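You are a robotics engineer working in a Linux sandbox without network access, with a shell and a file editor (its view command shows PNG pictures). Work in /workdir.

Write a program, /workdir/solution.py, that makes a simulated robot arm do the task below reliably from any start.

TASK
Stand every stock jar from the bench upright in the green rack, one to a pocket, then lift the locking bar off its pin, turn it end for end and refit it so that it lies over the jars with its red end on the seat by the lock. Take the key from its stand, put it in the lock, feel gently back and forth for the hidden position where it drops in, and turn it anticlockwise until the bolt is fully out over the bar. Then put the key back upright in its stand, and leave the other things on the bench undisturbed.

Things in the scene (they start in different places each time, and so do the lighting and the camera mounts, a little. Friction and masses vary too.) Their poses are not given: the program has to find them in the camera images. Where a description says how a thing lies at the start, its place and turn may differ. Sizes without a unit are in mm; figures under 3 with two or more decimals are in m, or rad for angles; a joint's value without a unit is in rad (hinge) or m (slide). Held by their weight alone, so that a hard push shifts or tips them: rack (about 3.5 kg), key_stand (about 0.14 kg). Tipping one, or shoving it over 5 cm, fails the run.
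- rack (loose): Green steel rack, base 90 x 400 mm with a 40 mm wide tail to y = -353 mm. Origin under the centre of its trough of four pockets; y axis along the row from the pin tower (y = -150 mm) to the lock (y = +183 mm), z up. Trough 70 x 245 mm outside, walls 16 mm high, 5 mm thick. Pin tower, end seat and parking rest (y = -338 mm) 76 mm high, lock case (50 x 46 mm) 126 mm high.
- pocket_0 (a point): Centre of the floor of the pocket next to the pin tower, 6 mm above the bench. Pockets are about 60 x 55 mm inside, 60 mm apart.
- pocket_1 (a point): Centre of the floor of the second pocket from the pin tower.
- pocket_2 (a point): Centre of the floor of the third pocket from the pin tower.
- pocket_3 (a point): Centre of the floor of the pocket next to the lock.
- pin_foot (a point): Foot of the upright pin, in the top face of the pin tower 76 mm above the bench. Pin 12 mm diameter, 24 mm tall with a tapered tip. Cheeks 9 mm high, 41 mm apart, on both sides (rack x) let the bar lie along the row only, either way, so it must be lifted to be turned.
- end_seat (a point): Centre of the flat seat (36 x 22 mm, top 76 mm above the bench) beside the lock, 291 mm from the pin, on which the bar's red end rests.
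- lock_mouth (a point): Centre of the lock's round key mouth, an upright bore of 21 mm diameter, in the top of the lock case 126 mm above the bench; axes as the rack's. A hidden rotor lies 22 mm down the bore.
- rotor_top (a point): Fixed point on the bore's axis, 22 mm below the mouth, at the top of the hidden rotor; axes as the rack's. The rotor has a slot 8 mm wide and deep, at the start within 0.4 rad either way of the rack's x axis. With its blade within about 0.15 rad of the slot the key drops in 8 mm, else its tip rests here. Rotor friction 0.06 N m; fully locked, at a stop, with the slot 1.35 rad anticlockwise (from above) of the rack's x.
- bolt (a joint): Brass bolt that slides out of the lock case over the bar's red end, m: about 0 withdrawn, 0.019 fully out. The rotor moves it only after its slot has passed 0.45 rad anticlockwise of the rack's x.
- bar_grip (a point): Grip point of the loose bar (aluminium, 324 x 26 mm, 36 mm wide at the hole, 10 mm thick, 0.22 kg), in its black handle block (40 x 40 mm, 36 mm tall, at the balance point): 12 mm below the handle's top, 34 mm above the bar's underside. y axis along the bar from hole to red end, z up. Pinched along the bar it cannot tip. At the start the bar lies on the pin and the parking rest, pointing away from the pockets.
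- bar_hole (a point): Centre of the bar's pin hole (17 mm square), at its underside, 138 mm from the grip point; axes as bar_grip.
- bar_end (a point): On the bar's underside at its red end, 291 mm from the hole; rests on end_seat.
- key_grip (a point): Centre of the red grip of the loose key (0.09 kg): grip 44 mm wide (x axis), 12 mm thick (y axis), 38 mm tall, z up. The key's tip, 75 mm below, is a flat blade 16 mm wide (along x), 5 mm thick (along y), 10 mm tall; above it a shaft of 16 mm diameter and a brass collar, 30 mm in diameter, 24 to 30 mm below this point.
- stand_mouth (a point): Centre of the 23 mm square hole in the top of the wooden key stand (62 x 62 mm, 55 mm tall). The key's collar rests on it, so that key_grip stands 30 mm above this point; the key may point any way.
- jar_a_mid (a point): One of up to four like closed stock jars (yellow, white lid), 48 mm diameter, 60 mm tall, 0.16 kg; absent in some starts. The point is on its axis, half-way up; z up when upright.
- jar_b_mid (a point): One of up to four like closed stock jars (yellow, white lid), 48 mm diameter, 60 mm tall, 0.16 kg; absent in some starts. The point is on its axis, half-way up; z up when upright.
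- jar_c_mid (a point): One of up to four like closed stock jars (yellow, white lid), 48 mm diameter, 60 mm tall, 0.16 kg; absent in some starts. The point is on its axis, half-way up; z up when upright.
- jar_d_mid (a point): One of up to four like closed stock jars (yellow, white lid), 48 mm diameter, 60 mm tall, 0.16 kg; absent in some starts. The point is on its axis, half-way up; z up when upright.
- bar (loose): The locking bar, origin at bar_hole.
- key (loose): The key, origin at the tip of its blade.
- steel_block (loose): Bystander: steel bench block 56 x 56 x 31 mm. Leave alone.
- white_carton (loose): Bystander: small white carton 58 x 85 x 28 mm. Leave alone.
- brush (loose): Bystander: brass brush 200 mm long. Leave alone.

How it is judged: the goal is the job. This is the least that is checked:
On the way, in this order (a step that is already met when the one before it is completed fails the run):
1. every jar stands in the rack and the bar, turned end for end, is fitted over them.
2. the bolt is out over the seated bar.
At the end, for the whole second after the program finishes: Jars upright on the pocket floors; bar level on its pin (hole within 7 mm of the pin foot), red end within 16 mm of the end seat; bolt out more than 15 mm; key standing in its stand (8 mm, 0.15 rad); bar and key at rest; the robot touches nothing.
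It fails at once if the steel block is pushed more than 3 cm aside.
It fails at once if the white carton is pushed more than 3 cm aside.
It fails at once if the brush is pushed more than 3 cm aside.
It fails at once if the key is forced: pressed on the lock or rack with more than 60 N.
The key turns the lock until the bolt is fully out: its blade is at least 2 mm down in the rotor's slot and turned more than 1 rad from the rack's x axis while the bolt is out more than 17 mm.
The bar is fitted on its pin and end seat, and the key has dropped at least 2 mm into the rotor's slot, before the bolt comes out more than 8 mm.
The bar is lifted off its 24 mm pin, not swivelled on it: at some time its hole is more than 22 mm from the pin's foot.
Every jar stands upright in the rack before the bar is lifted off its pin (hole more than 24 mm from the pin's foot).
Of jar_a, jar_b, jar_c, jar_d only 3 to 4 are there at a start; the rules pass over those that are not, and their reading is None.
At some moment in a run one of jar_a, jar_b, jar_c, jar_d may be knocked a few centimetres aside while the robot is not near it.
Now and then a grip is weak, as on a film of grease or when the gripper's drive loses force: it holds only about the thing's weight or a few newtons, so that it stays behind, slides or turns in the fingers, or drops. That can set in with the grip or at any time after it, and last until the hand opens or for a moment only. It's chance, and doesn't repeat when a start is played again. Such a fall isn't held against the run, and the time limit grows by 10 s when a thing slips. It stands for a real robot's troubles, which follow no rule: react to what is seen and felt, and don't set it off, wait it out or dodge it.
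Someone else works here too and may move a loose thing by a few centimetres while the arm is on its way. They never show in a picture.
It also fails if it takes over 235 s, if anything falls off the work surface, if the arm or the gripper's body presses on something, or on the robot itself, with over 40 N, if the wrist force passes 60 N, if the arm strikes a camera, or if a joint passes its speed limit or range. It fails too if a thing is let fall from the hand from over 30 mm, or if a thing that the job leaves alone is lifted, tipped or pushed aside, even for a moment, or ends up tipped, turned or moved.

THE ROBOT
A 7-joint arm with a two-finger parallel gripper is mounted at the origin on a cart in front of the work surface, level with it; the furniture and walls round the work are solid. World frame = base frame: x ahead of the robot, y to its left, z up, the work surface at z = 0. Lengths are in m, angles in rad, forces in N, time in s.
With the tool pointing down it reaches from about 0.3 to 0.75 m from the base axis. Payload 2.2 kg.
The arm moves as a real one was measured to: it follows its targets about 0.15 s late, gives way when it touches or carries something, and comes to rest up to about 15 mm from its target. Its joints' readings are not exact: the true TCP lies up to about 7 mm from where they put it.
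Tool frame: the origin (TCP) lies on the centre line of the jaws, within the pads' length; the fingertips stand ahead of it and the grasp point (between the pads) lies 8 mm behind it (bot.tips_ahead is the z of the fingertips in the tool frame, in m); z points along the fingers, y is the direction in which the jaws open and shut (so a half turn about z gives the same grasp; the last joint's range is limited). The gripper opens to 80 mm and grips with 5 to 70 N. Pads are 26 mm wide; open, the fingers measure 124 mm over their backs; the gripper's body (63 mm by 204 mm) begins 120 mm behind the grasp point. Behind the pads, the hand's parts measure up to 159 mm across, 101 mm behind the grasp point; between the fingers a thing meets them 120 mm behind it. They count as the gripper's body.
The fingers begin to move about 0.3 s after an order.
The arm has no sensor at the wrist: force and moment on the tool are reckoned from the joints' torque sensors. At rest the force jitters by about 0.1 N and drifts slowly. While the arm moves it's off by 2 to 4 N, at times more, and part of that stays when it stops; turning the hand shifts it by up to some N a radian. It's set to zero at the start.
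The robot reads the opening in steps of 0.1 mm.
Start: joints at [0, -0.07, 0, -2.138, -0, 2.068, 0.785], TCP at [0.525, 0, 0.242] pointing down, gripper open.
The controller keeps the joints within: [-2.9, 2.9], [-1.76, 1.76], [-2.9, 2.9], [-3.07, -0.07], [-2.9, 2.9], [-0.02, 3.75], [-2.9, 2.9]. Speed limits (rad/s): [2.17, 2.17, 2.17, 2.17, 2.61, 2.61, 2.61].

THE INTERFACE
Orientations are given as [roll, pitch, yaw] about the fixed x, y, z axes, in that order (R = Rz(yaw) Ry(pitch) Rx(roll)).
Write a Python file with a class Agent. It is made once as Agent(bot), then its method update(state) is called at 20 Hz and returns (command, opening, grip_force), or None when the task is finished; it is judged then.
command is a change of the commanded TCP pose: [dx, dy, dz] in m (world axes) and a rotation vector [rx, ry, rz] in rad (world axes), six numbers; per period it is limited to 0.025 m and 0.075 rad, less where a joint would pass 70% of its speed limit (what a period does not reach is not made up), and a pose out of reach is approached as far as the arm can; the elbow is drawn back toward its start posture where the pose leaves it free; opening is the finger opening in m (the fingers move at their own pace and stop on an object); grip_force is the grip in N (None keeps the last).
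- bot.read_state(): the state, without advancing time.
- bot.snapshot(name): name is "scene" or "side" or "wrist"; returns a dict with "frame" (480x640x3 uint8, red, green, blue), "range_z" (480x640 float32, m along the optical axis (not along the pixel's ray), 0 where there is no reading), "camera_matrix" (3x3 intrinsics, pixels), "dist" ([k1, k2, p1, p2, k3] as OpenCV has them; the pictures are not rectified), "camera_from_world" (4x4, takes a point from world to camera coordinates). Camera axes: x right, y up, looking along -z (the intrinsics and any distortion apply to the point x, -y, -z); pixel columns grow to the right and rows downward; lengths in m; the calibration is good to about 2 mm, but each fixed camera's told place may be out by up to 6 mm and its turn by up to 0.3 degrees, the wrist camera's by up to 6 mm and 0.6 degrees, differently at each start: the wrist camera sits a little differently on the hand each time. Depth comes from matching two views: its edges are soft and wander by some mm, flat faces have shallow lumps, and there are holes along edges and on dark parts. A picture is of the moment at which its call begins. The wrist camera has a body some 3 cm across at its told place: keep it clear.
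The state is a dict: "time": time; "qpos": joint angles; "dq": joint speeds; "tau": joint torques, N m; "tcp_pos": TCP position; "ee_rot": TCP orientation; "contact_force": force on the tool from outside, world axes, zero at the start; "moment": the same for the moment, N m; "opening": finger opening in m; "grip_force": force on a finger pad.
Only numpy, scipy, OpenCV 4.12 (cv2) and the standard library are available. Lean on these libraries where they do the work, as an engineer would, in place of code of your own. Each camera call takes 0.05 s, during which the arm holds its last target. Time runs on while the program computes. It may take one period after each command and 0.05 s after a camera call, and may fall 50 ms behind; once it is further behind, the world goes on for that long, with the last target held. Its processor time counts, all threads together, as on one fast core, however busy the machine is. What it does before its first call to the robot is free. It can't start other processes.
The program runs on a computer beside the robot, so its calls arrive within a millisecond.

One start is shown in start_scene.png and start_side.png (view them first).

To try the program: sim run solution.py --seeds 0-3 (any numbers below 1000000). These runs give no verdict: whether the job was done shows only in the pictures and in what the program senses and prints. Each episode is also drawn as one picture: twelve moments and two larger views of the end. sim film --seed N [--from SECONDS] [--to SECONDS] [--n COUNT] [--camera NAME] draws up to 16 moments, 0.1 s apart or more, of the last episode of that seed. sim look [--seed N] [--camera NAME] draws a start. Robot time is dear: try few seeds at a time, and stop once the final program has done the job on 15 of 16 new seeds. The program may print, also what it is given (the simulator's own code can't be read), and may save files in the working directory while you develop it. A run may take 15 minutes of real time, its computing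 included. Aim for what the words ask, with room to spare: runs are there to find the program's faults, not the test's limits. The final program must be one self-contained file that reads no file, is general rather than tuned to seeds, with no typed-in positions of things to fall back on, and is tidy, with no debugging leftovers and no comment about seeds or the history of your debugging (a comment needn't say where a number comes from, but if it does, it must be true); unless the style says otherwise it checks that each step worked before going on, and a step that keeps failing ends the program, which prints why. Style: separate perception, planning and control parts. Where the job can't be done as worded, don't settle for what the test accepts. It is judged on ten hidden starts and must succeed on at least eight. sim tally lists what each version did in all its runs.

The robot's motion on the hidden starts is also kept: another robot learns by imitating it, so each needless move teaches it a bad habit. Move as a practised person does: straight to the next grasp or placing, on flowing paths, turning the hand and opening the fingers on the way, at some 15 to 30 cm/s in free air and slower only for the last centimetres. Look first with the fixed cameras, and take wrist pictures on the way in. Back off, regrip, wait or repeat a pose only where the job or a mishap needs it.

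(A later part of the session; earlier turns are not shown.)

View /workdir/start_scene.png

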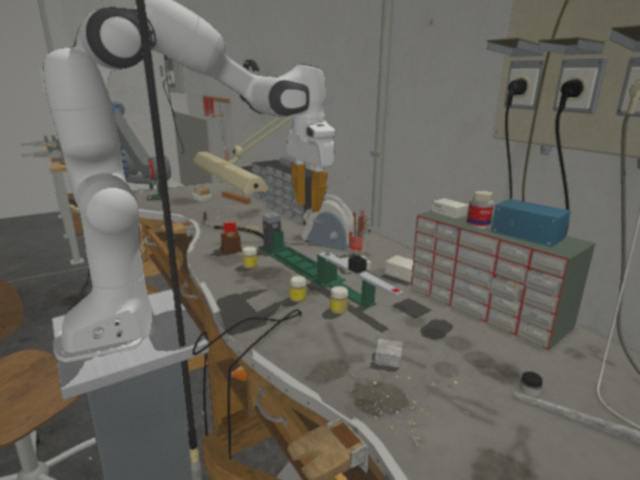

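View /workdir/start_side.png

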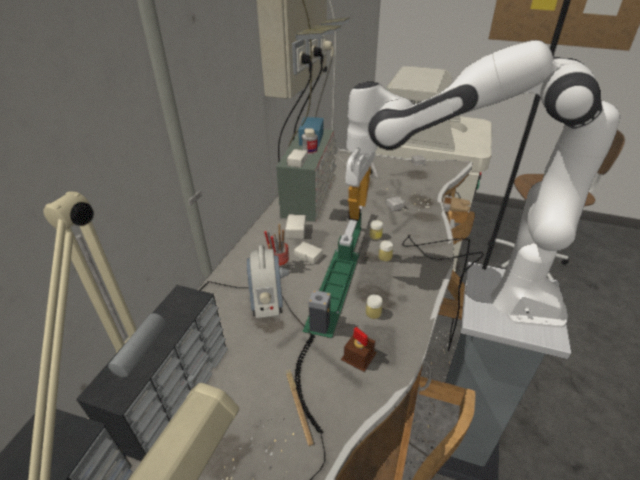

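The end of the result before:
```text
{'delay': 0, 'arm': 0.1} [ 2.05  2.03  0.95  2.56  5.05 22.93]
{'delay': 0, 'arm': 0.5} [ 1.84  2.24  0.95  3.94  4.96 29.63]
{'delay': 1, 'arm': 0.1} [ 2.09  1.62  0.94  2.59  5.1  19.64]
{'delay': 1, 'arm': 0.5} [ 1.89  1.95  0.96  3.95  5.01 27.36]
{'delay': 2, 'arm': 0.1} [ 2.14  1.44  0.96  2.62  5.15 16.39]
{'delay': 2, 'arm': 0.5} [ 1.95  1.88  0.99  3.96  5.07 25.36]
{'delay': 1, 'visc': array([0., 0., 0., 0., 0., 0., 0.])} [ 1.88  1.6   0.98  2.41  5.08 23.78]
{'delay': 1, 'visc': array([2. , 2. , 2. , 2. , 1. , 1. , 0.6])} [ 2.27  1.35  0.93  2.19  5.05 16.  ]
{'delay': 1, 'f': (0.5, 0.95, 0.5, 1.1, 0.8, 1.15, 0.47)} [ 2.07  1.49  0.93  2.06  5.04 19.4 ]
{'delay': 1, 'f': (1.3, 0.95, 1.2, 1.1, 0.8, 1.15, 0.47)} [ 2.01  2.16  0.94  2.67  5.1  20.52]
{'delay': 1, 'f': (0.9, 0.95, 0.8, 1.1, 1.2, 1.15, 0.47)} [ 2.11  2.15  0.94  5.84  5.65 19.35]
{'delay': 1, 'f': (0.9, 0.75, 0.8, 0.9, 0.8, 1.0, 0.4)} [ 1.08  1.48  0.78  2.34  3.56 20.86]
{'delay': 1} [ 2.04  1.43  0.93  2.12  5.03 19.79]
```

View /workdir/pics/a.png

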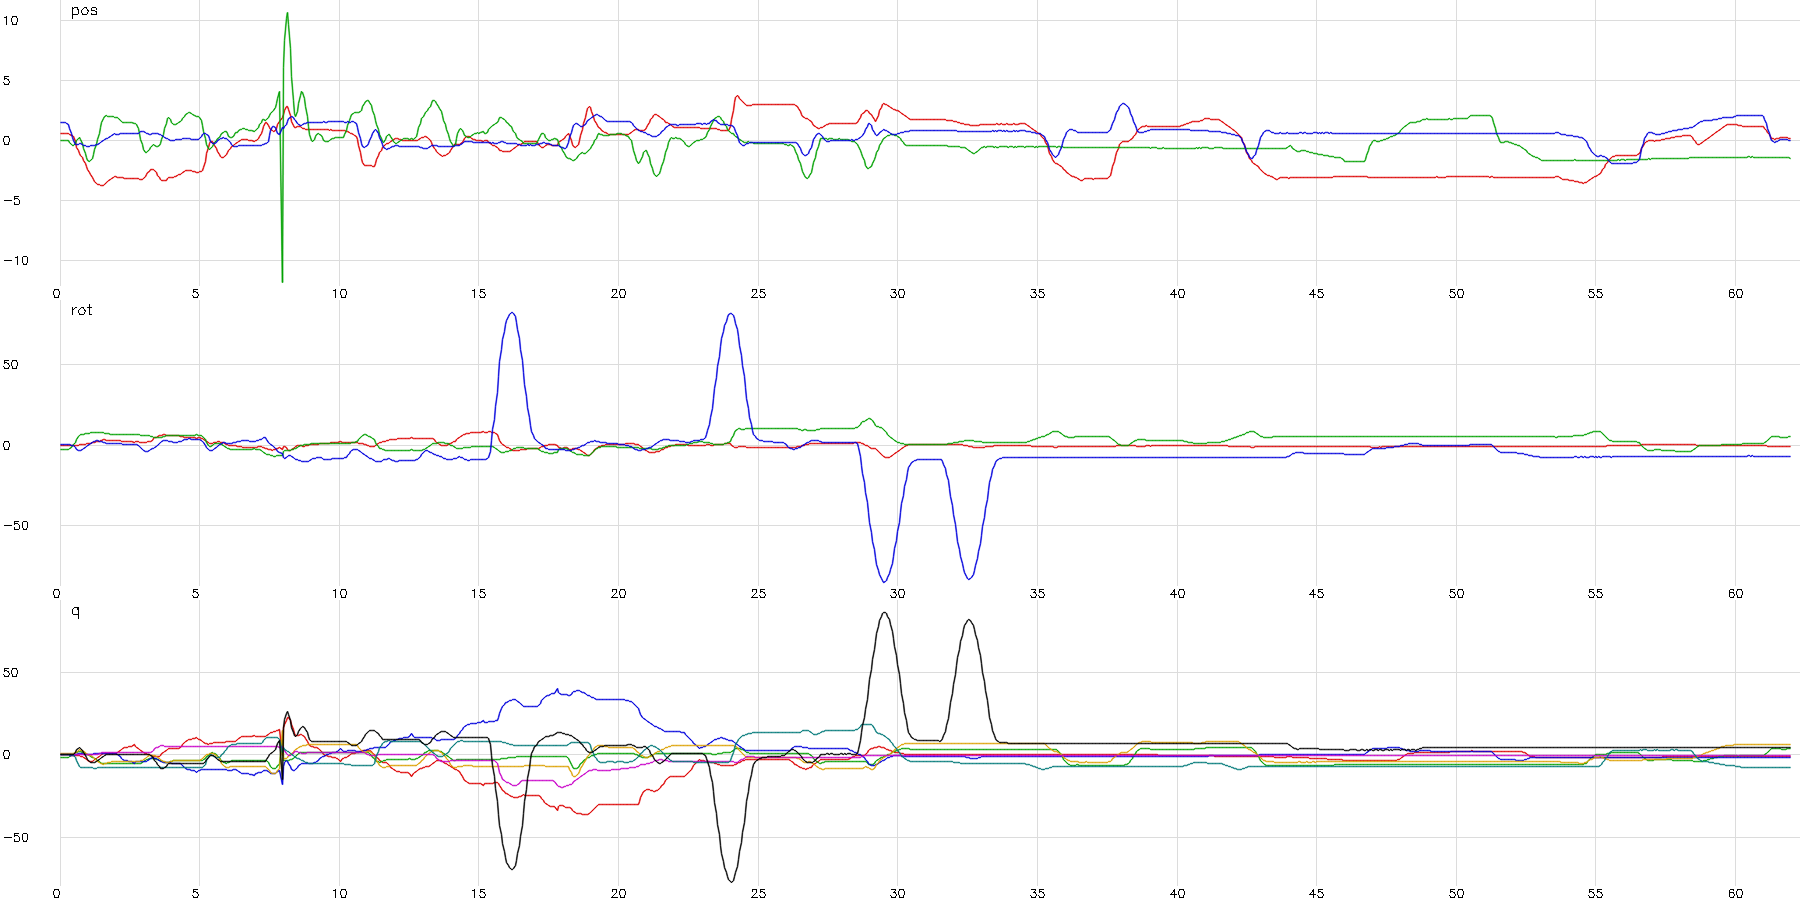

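```bash
cd /workdir; mkdir -p parts; cat > parts/0_head.py <<'E'
"""Rack the stock jars, turn the locking bar over them, lock it and put the key back.

The file has five parts:
  GEOMETRY    poses, the arm's kinematics and the shapes of the things
  PERCEPTION  calibration, and fitting those shapes to the pictures
  PLANNING    smooth reference paths, clearances and the choice of grasps
  CONTROL     the servo that makes the arm follow a path, and the guarded moves
  JOB         the steps of the job, each with its check and its remedy

Lengths are in m, angles in rad. A pose is a 4x4 matrix. A hand "stance" is the
vector [x, y, z, tilt about x, tilt about y, yaw]; zero tilt points straight down.
"""
from collections import namedtuple

import cv2
import numpy as np
from scipy.optimize import linear_sum_assignment
from scipy.spatial.transform import Rotation

cv2.setNumThreads(1)


class Mishap(Exception):
    """A step did not work; the job looks again and retries it."""


class GiveUp(Exception):
    """The job cannot go on."""


# =============================================================================
# GEOMETRY
# =============================================================================

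UP = np.array([0.0, 0.0, 1.0])
DOWN = np.diag([1.0, -1.0, -1.0])       # the tool's axes when it points down at zero yaw


def wrap(angle, period=2 * np.pi):
    return (angle + period / 2) % period - period / 2


def norm(vector):
    return float(np.linalg.norm(vector))


def unit(vector):
    return vector / (np.linalg.norm(vector, axis=-1, keepdims=True) + 1e-12)


def turn(rotvec):
    return cv2.Rodrigues(np.asarray(rotvec, float))[0]


def turn_between(a, b):
    """Rotation vector of the shortest turn that takes direction a to direction b."""
    axis = np.cross(a, b)
    return unit(axis) * np.arctan2(norm(axis), a @ b)


def make_pose(position, rotation=np.eye(3)):
    pose = np.eye(4)
    pose[:3, :3], pose[:3, 3] = rotation, position
    return pose


def upright(position, yaw=0.0):
    return make_pose(position, turn(UP * yaw))


def inverse(pose):
    return make_pose(-pose[:3, :3].T @ pose[:3, 3], pose[:3, :3].T)


def apply(pose, points):
    return np.asarray(points) @ pose[:3, :3].T + pose[:3, 3]


def yaw_of(pose):
    return np.arctan2(pose[1, 0], pose[0, 0])


def lean_of(pose):
    return np.arccos(np.clip(pose[2, 2], -1.0, 1.0))


def displaced(pose, twist):
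    """The pose shifted, and turned about its own origin, in world axes."""
    return make_pose(pose[:3, 3] + twist[:3], turn(twist[3:]) @ pose[:3, :3])


def twist_between(a, b):
    """The twist for which displaced(a, twist) is b."""
    return np.r_[b[:3, 3] - a[:3, 3], Rotation.from_matrix(b[:3, :3] @ a[:3, :3].T).as_rotvec()]


def stance_pose(stance):
    return make_pose(stance[:3], turn([stance[3], stance[4], 0.0]) @ turn(UP * stance[5]) @ DOWN)


def pose_stance(pose, near_yaw=0.0):
    tilt = turn_between(-UP, pose[:3, 2])
    yaw = yaw_of(turn(-tilt) @ pose[:3, :3])
    return np.r_[pose[:3, 3], tilt[:2], near_yaw + wrap(yaw - near_yaw)]


# ---- the arm ----------------------------------------------------------------

LINKS = [(0, 0.333, 0), (0, 0, -np.pi / 2), (0, 0.316, np.pi / 2), (0.0825, 0, np.pi / 2),
         (-0.0825, 0.384, -np.pi / 2), (0, 0, np.pi / 2), (0.088, 0.107, np.pi / 2)]
FLANGE_TO_TCP = upright([0, 0, 0.1943], -np.pi / 4)
START_JOINTS = np.array([0, -0.07, 0, -2.138, 0, 2.068, 0.785])
JOINT_LOW = np.array([-2.9, -1.76, -2.9, -3.07, -2.9, -0.02, -2.9])
JOINT_HIGH = np.array([2.9, 1.76, 2.9, -0.07, 2.9, 3.75, 2.9])
JOINT_SPEED = np.array([2.17, 2.17, 2.17, 2.17, 2.61, 2.61, 2.61])
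TIPS = 0.011            # fingertips ahead of the TCP
PAD_HALF = 0.013        # half the width of a pad


def kinematics(joints):
    """TCP pose and its Jacobian (modified Denavit-Hartenberg links)."""
    pose, axes, origins = np.eye(4), [], []
    for (a, d, alpha), angle in zip(LINKS, joints):
        ca, sa, c, s = np.cos(alpha), np.sin(alpha), np.cos(angle), np.sin(angle)
        pose = pose @ np.array([[c, -s, 0, a], [s * ca, c * ca, -sa, -d * sa],
                                [s * sa, c * sa, ca, d * ca], [0, 0, 0, 1]])
        axes.append(pose[:3, 2])
        origins.append(pose[:3, 3])
    pose = pose @ FLANGE_TO_TCP
    axes = np.array(axes)
    return pose, np.vstack([np.cross(axes, pose[:3, 3] - np.array(origins)).T, axes.T])


E
cat > parts/3a_path.py <<'E'
# =============================================================================
# PLANNING
# =============================================================================

PERIOD = 0.05
SPEED, ACCELERATION = 0.28, 0.75        # of the hand in free air
TURN_SPEED, TURN_ACCELERATION = 1.25, 3.0


class Stroke:
    """One smooth displacement of the stance, which may bow sideways on its way."""

    def __init__(self, delta, start, speed=SPEED, turn_speed=TURN_SPEED, bow=(0.0, 0.0)):
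        self.delta, self.start, self.bow = np.array(delta, float), start, np.array(bow)
        length = np.hypot(norm(self.delta[:3]), 2.3 * norm(self.bow))
        angle = norm(self.delta[3:])
        cruise = max(length / speed, angle / turn_speed, 1e-3)
        effort = max(length / ACCELERATION, angle / TURN_ACCELERATION)
        cruise = max(cruise, np.sqrt(effort), 0.12)
        self.ramp = np.clip(effort / cruise, 0.12, cruise)
        self.duration = cruise + self.ramp

    @property
    def end(self):
        return self.start + self.duration

    def progress(self, time):
        """Share of the stroke done: steady speed between two raised-cosine ramps."""
        def ramped(t):
            inside = np.clip(t, 0.0, self.ramp)
            eased = (inside - self.ramp / np.pi * np.sin(np.pi * inside / self.ramp)) / 2
            return eased + np.maximum(t - self.ramp, 0.0)
        cruise = self.duration - self.ramp
        return (ramped(time - self.start) - ramped(time - self.start - cruise)) / cruise

    def at(self, time):
        share = np.asarray(self.progress(time))[..., None]
        offset = share * self.delta
        offset[..., :2] += 4 * share * (1 - share) * self.bow
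        return offset


class Path:
    """The reference stance as a sum of strokes; overlapping strokes blend smoothly."""

    def __init__(self, stance):
        self.origin, self.strokes = np.array(stance, float), []

    @property
    def goal(self):
        return self.origin + sum(stroke.delta for stroke in self.strokes)

    @property
    def end(self):
        return max((stroke.end for stroke in self.strokes), default=0.0)

    def at(self, time):
        return self.origin + sum(stroke.at(time) for stroke in self.strokes)

    def add(self, *strokes):
        self.strokes += strokes

    def forget(self, time):
        """Fold the strokes that ended before this time into the origin."""
        self.origin = self.origin + sum(s.delta for s in self.strokes if s.end < time)
        self.strokes = [s for s in self.strokes if s.end >= time]

    def halt(self, time, ramp=0.25):
        """Drop the rest of the path and brake from its present velocity."""
        here = self.at(time)
        brake = Stroke((here - self.at(time - 0.01)) / 0.01 * ramp, time - ramp)
        brake.ramp, brake.duration = ramp, 2 * ramp
        self.origin, self.strokes = here - brake.delta / 2, [brake]


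def rise(height):
    return np.array([0.0, 0.0, height, 0.0, 0.0, 0.0])


E
cat > parts/4a_arm.py <<'E'
# =============================================================================
# CONTROL
# =============================================================================

class Arm:
    """Makes the true TCP follow a Path in spite of the arm's lag and joint friction."""

    LAG = 0.15
    GAIN, INTEGRAL_GAIN = 0.5, 3.0
    INTEGRAL_LIMIT = np.array([0.02, 0.02, 0.02, 0.05, 0.05, 0.05])
    # The arm's springs (at the joints and at the flange) and its dry joint friction.
    JOINT_SPRING = np.diag([40.0, 30.0, 50.0, 25.0, 35.0, 25.0, 10.0])
    FLANGE_SPRING = np.diag([400.0, 400.0, 400.0, 15.0, 15.0, 15.0])
    FRICTION = np.array([0.45, 0.6, 0.4, 0.7, 0.6, 0.8, 0.33])

    def __init__(self, state, calibration):
        self.calibration = calibration
        self.commanded = kinematics(START_JOINTS)[0]
        self.path = Path(pose_stance(self.commanded))
        self.integral, self.push = np.zeros(6), np.zeros(7)
        self.stiff = np.ones(6)         # per axis: 1 holds the path, 0 gives way to contact
        self.extra_lead = 0.0
        self.opening_order, self.grip_order = 0.08, 30.0
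        self.sense(state)

    def sense(self, state):
        self.time, self.joints = state["time"], np.array(state["qpos"])
        self.force, self.moment = np.array(state["contact_force"]), np.array(state["moment"])
        self.opening, self.grip_force = state["opening"], state["grip_force"]
        told, self.jacobian = kinematics(self.joints)
        self.reading_error = self.jacobian @ self.calibration.joint_offsets
        self.pose = displaced(told, self.reading_error)
        self.stance = pose_stance(self.pose, self.path.at(self.time)[5])

    def command(self):
        """The change of the commanded pose for this period."""
        self.path.forget(self.time - 2 * self.LAG)
        due = stance_pose(self.path.at(self.time - self.LAG))
        soon = stance_pose(self.path.at(self.time - self.LAG + 2 * PERIOD))
        error = twist_between(self.pose, due) * self.stiff
        error = np.clip(error, -self.INTEGRAL_LIMIT / 3, self.INTEGRAL_LIMIT / 3)
        travel = twist_between(due, soon)
        calm = 1 / (1 + (norm(travel[:3]) / 0.008) ** 2 + (norm(travel[3:]) / 0.04) ** 2)
        self.integral = np.clip(self.integral + self.INTEGRAL_GAIN * PERIOD * calm * error,
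                                -self.INTEGRAL_LIMIT, self.INTEGRAL_LIMIT)
        to_joints = np.linalg.pinv(self.jacobian)
        correction = (self.GAIN * error + self.integral - self.reading_error
                      + self.friction_offset(to_joints @ (travel + error)))
        target = displaced(stance_pose(self.path.at(self.time + self.extra_lead)), correction)
        step = twist_between(self.commanded, target)
        step /= max(1.0, norm(step[:3]) / 0.0245, norm(step[3:]) / 0.074,
                    np.max(np.abs(to_joints @ step) / (0.62 * JOINT_SPEED * PERIOD)))
        self.commanded = displaced(self.commanded, step)
        return step

    def friction_offset(self, wanted):
        """The offset of the target whose spring torque overcomes each joint's friction."""
        self.push += 0.5 * (np.tanh(wanted / 0.003) - self.push)
        at_flange = self.jacobian.copy()
        at_flange[:3] += np.cross(self.jacobian[3:].T, -FLANGE_TO_TCP[2, 3] * self.pose[:3, 2]).T
        spring = self.JOINT_SPRING + at_flange.T @ self.FLANGE_SPRING @ at_flange
        return self.jacobian @ np.linalg.solve(spring, self.FRICTION * self.push)

E
cat > dev/servo.py <<'E'
import sys
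from util import *
from armsim import Sim
for f in ('0_head','3a_path','4a_arm'): exec(open(f'parts/{f}.py').read())
class C: joint_offsets=np.zeros(7)
def run(fs=1,show=False,**kw):
    for k,v in kw.items(): setattr(Arm,k,v)
    s=Sim(f=np.array((.6,.7,.55,.85,.75,.95,.4))*fs,visc=(1,1,1,1,.5,.5,.8),arm=.1,delay=3); a=Arm(s.state(),C); L=[]; t=0; ends=[]
    cur=a.path.goal
    for g in [(.47,.15,.035,1.57),(.59,.09,.04,1.57),(.45,-.25,.035,1.57),(.59,-.09,.04,1.57),(.58,-.28,.1,0),(.59,0,.1,3.14),(.55,.35,.08,2),(.6,.2,.17,0)]:
        z=max(cur[2],g[2])+.075
        u=Stroke(rise(z-cur[2]),t); h=Stroke([g[0]-cur[0],g[1]-cur[1],0,0,0,g[3]-cur[5]],t+(.35 if t else 0)); d=Stroke(rise(g[2]+.02-z),h.end-.35); e=Stroke(rise(-.02),d.end-.15,speed=.04)
        a.path.add(u,h,d,e); t=e.end+.7; cur=a.path.goal; ends.append((d.end+.1,e.end+.3))
    while s.t<t:
        a.sense(s.state()); c=a.command(); L.append(np.r_[s.t,a.stance-a.path.at(s.t-a.LAG),c]); s.step(c)
    L=np.array(L); m=np.any([(L[:,0]>x)&(L[:,0]<y) for x,y in ends],0)
    print(fs,kw,'fine rms',(np.sqrt((L[m,1:7]**2).mean(0))*1000).round(1),'max',(abs(L[m,1:7]).max(0)*1000).round(1),'all',(abs(L[:,1:4]).max()*1000).round(1))
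    if show: plot([('pos',L[:,0],L[:,1:4]*1000),('rot',L[:,0],np.clip(L[:,4:7]*1000,-30,30)),('cmd',L[:,0],L[:,7:10]*1000),('cmdr',L[:,0],L[:,10:12]*1000),('fine',L[:,0],m)],'pics/a.png')
run(show=True)
for l in (.13,.17,.19): run(LAG=l)
for g,i in ((0.2,3),(1,3),(1,5),(.5,5),(.5,1.5)): run(LAG=.16,GAIN=g,INTEGRAL_GAIN=i)
for fs in (.6,.8,1.3,1.6): run(fs,GAIN=.7,INTEGRAL_GAIN=3)
E
OMP_NUM_THREADS=1 python3 dev/servo.py
```

View /workdir/pics/a.png

```text
1 {} fine rms [1.  1.3 4.1 2.4 3.2 3.9] max [ 3.2  4.4  8.3  6.5  8.3 10.2] all 17.3
1 {'LAG': 0.13} fine rms [1.  1.4 3.8 2.3 3.1 4.1] max [ 3.2  4.2  8.4  6.6  8.2 10.7] all 21.5
1 {'LAG': 0.17} fine rms [0.9 1.3 4.2 2.4 3.2 3.8] max [3.1 4.6 8.2 6.4 7.4 9.8] all 14.5
1 {'LAG': 0.19} fine rms [0.9 1.2 4.3 2.3 3.3 3.7] max [2.8 4.8 8.3 6.1 6.8 8.5] all 13.7
1 {'LAG': 0.16, 'GAIN': 0.2, 'INTEGRAL_GAIN': 3} fine rms [1.1 1.2 3.6 2.4 3.3 4. ] max [ 3.5  3.9  7.6  6.9  8.1 10.9] all 16.1
1 {'LAG': 0.16, 'GAIN': 1, 'INTEGRAL_GAIN': 3} fine rms [1.  2.  5.4 2.3 3.7 3.8] max [ 2.7  5.4 10.1  6.2  8.7  9.6] all 14.8
1 {'LAG': 0.16, 'GAIN': 1, 'INTEGRAL_GAIN': 5} fine rms [1.1 2.4 5.9 2.4 3.9 4.3] max [ 3.   6.3 10.6  5.7  8.5 10.2] all 15.2
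1 {'LAG': 0.16, 'GAIN': 0.5, 'INTEGRAL_GAIN': 5} fine rms [1.1 1.6 4.8 2.3 3.8 4.7] max [ 3.1  4.7  8.6  6.5  7.9 10.9] all 15.6
1 {'LAG': 0.16, 'GAIN': 0.5, 'INTEGRAL_GAIN': 1.5} fine rms [0.9 1.2 3.8 2.3 3.  3.2] max [3.  4.3 8.  6.5 8.  8.2] all 15.4
0.6 {'GAIN': 0.7, 'INTEGRAL_GAIN': 3} fine rms [0.8 1.7 5.3 1.6 3.5 2.7] max [ 2.3  4.6 10.1  3.7  6.6  8.9] all 15.5
0.8 {'GAIN': 0.7, 'INTEGRAL_GAIN': 3} fine rms [0.8 1.6 5.  1.9 3.4 3.4] max [2.3 4.6 9.7 5.  6.8 8.2] all 15.1
1.3 {'GAIN': 0.7, 'INTEGRAL_GAIN': 3} fine rms [1.1 1.5 4.1 3.1 3.4 4.2] max [ 3.5  4.9  8.1  7.9  8.4 10.3] all 15.8
1.6 {'GAIN': 0.7, 'INTEGRAL_GAIN': 3} fine rms [1.3 1.5 3.8 4.2 3.8 4.6] max [ 4.   4.9  7.4  9.7 11.6  9. ] all 17.0
```

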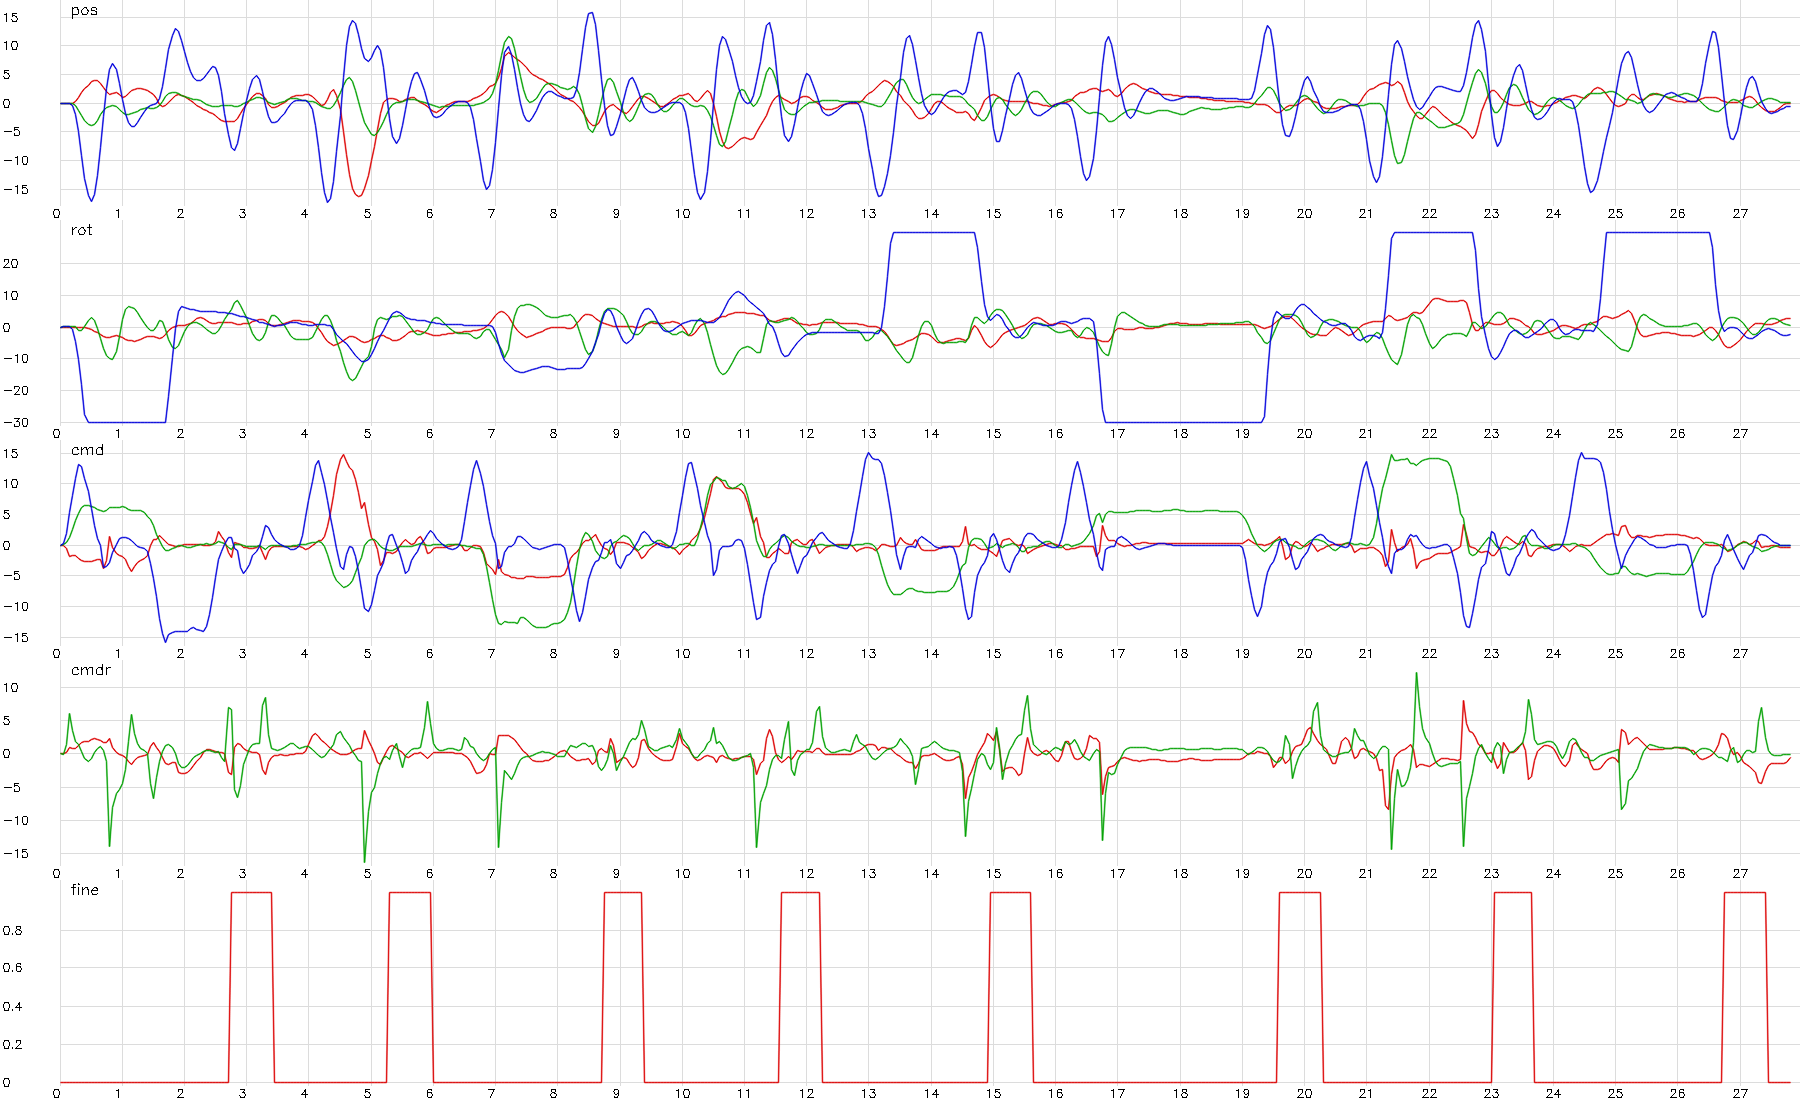

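```bash
cd /workdir; python3 - <<'E'
s=open('parts/0_head.py').read()
s=s.replace('''    """TCP pose and its Jacobian (modified Denavit-Hartenberg links)."""''','''    """TCP pose, its Jacobian and the links' origins (modified Denavit-Hartenberg links)."""''')
s=s.replace('''    axes = np.array(axes)
    return pose, np.vstack([np.cross(axes, pose[:3, 3] - np.array(origins)).T, axes.T])
''','''    axes, origins = np.array(axes), np.array(origins)
    return pose, np.vstack([np.cross(axes, pose[:3, 3] - origins).T, axes.T]), origins
''')
open('parts/0_head.py','w').write(s)
E
cat > parts/4a_arm.py <<'E'
# =============================================================================
# CONTROL
# =============================================================================

class Arm:
    """Makes the true TCP follow a Path in spite of the arm's lag, inertia and friction.

    The arm behaves like springs and dampers, at the joints and at the flange, that pull it
    to the commanded pose. The command is offset so that they supply the torque the path needs.
    """

    LAG = 0.08
    GAIN, INTEGRAL_GAIN, DAMPING_GAIN = 0.5, 3.0, 0.05
    INTEGRAL_LIMIT = np.array([0.02, 0.02, 0.02, 0.05, 0.05, 0.05])
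    JOINT_SPRING = np.diag([40.0, 30.0, 50.0, 25.0, 35.0, 25.0, 10.0])
    JOINT_DAMPER = np.diag([5.0, 7.0, 6.0, 6.0, 3.5, 2.5, 1.8])
    FLANGE_SPRING = np.diag([400.0, 400.0, 400.0, 15.0, 15.0, 15.0])
    FLANGE_DAMPER = np.diag([37.0, 37.0, 37.0, 2.0, 2.0, 2.0])
    LINK_MASS = {3: 5.0, 4: 3.0, 6: 2.7}        # lumped at these links' origins, kg
    FRICTION = np.array([0.45, 0.6, 0.4, 0.7, 0.6, 0.8, 0.33])

    def __init__(self, state, calibration):
        self.calibration = calibration
        self.commanded = kinematics(START_JOINTS)[0]
        self.path = Path(pose_stance(self.commanded))
        self.integral, self.push = np.zeros(6), np.zeros(7)
        self.stiff = np.ones(6)         # per axis: 1 holds the path, 0 gives way to contact
        self.extra_lead = 0.0
        self.opening_order, self.grip_order = 0.08, 30.0
        self.sense(state)

    def sense(self, state):
        self.time, self.joints = state["time"], np.array(state["qpos"])
        self.force, self.moment = np.array(state["contact_force"]), np.array(state["moment"])
        self.opening, self.grip_force = state["opening"], state["grip_force"]
        told, self.jacobian, self.origins = kinematics(self.joints)
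        self.velocity = self.jacobian @ state["dq"]
        self.reading_error = self.jacobian @ self.calibration.joint_offsets
        self.pose = displaced(told, self.reading_error)
        self.stance = pose_stance(self.pose, self.path.at(self.time)[5])

    def reference(self, time):
        """Pose, velocity and acceleration of the path."""
        before, now, after = (stance_pose(self.path.at(time + dt)) for dt in (-PERIOD, 0, PERIOD))
        arriving, leaving = twist_between(before, now), twist_between(now, after)
        return now, (arriving + leaving) / (2 * PERIOD), (leaving - arriving) / PERIOD ** 2

    def command(self):
        """The change of the commanded pose for this period."""
        self.path.forget(self.time - 0.5)
        due, due_velocity, _ = self.reference(self.time - self.LAG)
        ahead, velocity, acceleration = self.reference(self.time + self.extra_lead)
        limit = self.INTEGRAL_LIMIT
        error = np.clip(twist_between(self.pose, due), -limit / 3, limit / 3) * self.stiff
        calm = 1 / (1 + (norm(velocity[:3]) / 0.1) ** 2 + (norm(velocity[3:]) / 0.4) ** 2)
        self.integral = np.clip(self.integral + self.INTEGRAL_GAIN * PERIOD * calm * error, -limit, limit)
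        feedback = (self.GAIN * error + self.integral
                    + self.DAMPING_GAIN * (due_velocity - self.velocity) * self.stiff)

        to_joints = np.linalg.pinv(self.jacobian)
        self.push += 0.5 * (np.tanh(to_joints @ (0.1 * velocity + error) / 0.003) - self.push)
        spring, damper, inertia = self.impedance()
        torque = (inertia @ to_joints @ acceleration + damper @ to_joints @ velocity
                  + self.FRICTION * self.push)
        offset = self.jacobian @ np.linalg.solve(spring, torque) + feedback - self.reading_error

        step = twist_between(self.commanded, displaced(ahead, offset))
        step /= max(1.0, norm(step[:3]) / 0.0245, norm(step[3:]) / 0.074,
                    np.max(np.abs(to_joints @ step) / (0.65 * JOINT_SPEED * PERIOD)))
        self.commanded = displaced(self.commanded, step)
        return step

    def impedance(self):
        """Stiffness, damping and inertia in joint space."""
        axes, inertia = self.jacobian[3:].T, 0.12 * np.eye(7)
        levers = {link: np.cross(axes, self.origins[link] - self.origins) for link in self.LINK_MASS}
        for link, mass in self.LINK_MASS.items():
            levers[link][link:] = 0
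            inertia += mass * levers[link] @ levers[link].T
        flange = np.vstack([levers[6].T, axes.T])
        return (self.JOINT_SPRING + flange.T @ self.FLANGE_SPRING @ flange,
                self.JOINT_DAMPER + flange.T @ self.FLANGE_DAMPER @ flange, inertia)

E
sed -i '/^run(show/,$d' dev/servo.py; cat >> dev/servo.py <<'E'
for l in (.04,.06,.08): run(LAG=l)
for g,i,d in ((0.2,3,.05),(1,3,.05),(1,5,.1),(.5,5,.05),(.5,3,0),(.5,3,.1),(1,3,.15)): run(LAG=.06,GAIN=g,INTEGRAL_GAIN=i,DAMPING_GAIN=d)
for fs in (.6,.8,1.3,1.6): run(fs,GAIN=.7,INTEGRAL_GAIN=3,DAMPING_GAIN=.08)
run(show=True)
E
OMP_NUM_THREADS=1 python3 dev/servo.py
```

View /workdir/pics/a.png

```text
1 {'LAG': 0.04} fine rms [0.3 0.6 0.8 1.7 0.8 2.6] max [0.8 1.4 1.6 4.1 2.4 8. ] all 8.6
1 {'LAG': 0.06} fine rms [0.3 0.4 0.4 1.6 0.8 1.5] max [0.6 0.7 1.5 4.2 2.4 4.4] all 5.1
1 {'LAG': 0.08} fine rms [0.3 0.3 0.6 1.7 0.8 1.4] max [0.7 0.8 1.4 4.2 2.3 3.2] all 3.1
1 {'LAG': 0.06, 'GAIN': 0.2, 'INTEGRAL_GAIN': 3, 'DAMPING_GAIN': 0.05} fine rms [0.4 0.3 0.5 1.9 1.  2.1] max [1.  0.8 1.5 5.1 2.8 7. ] all 5.4
1 {'LAG': 0.06, 'GAIN': 1, 'INTEGRAL_GAIN': 3, 'DAMPING_GAIN': 0.05} fine rms [0.2 0.4 0.6 1.4 0.7 1.2] max [0.6 0.9 1.2 3.  1.7 2.4] all 4.5
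1 {'LAG': 0.06, 'GAIN': 1, 'INTEGRAL_GAIN': 5, 'DAMPING_GAIN': 0.1} fine rms [0.2 0.3 0.3 1.2 0.6 1.4] max [0.6 0.7 0.7 3.7 1.6 3.4] all 3.9
1 {'LAG': 0.06, 'GAIN': 0.5, 'INTEGRAL_GAIN': 5, 'DAMPING_GAIN': 0.05} fine rms [0.3 0.4 0.3 1.4 0.6 1.3] max [0.6 1.  1.5 4.1 2.2 4.5] all 5.0
1 {'LAG': 0.06, 'GAIN': 0.5, 'INTEGRAL_GAIN': 3, 'DAMPING_GAIN': 0} fine rms [0.3 0.6 0.8 1.6 1.  1.5] max [1.1 1.3 2.2 4.3 3.4 3.7] all 6.1
1 {'LAG': 0.06, 'GAIN': 0.5, 'INTEGRAL_GAIN': 3, 'DAMPING_GAIN': 0.1} fine rms [0.3 0.3 0.4 1.6 0.8 1.5] max [0.6 0.6 1.  4.2 1.9 4.2] all 4.2
1 {'LAG': 0.06, 'GAIN': 1, 'INTEGRAL_GAIN': 3, 'DAMPING_GAIN': 0.15} fine rms [0.4 0.3 0.4 1.4 1.4 1.1] max [1.1 0.7 0.8 2.8 3.6 2.7] all 3.4
0.6 {'GAIN': 0.7, 'INTEGRAL_GAIN': 3, 'DAMPING_GAIN': 0.08} fine rms [0.4 0.4 0.4 0.9 1.  0.9] max [0.9 0.7 1.7 1.7 2.7 2.3] all 3.2
0.8 {'GAIN': 0.7, 'INTEGRAL_GAIN': 3, 'DAMPING_GAIN': 0.08} fine rms [0.3 0.4 0.4 1.2 0.8 0.9] max [0.8 0.7 1.4 2.7 1.7 1.7] all 3.8
1.3 {'GAIN': 0.7, 'INTEGRAL_GAIN': 3, 'DAMPING_GAIN': 0.08} fine rms [0.2 0.3 0.4 2.1 1.4 1.7] max [0.6 0.8 0.8 5.3 3.8 3.4] all 5.2
1.6 {'GAIN': 0.7, 'INTEGRAL_GAIN': 3, 'DAMPING_GAIN': 0.08} fine rms [0.7 0.5 0.4 3.1 2.3 2.5] max [1.9 1.  1.  6.7 6.7 4.9] all 7.4
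1 {} fine rms [0.2 0.3 0.4 1.5 0.7 1.5] max [0.6 0.5 1.1 3.9 1.8 3.6] all 4.3
```

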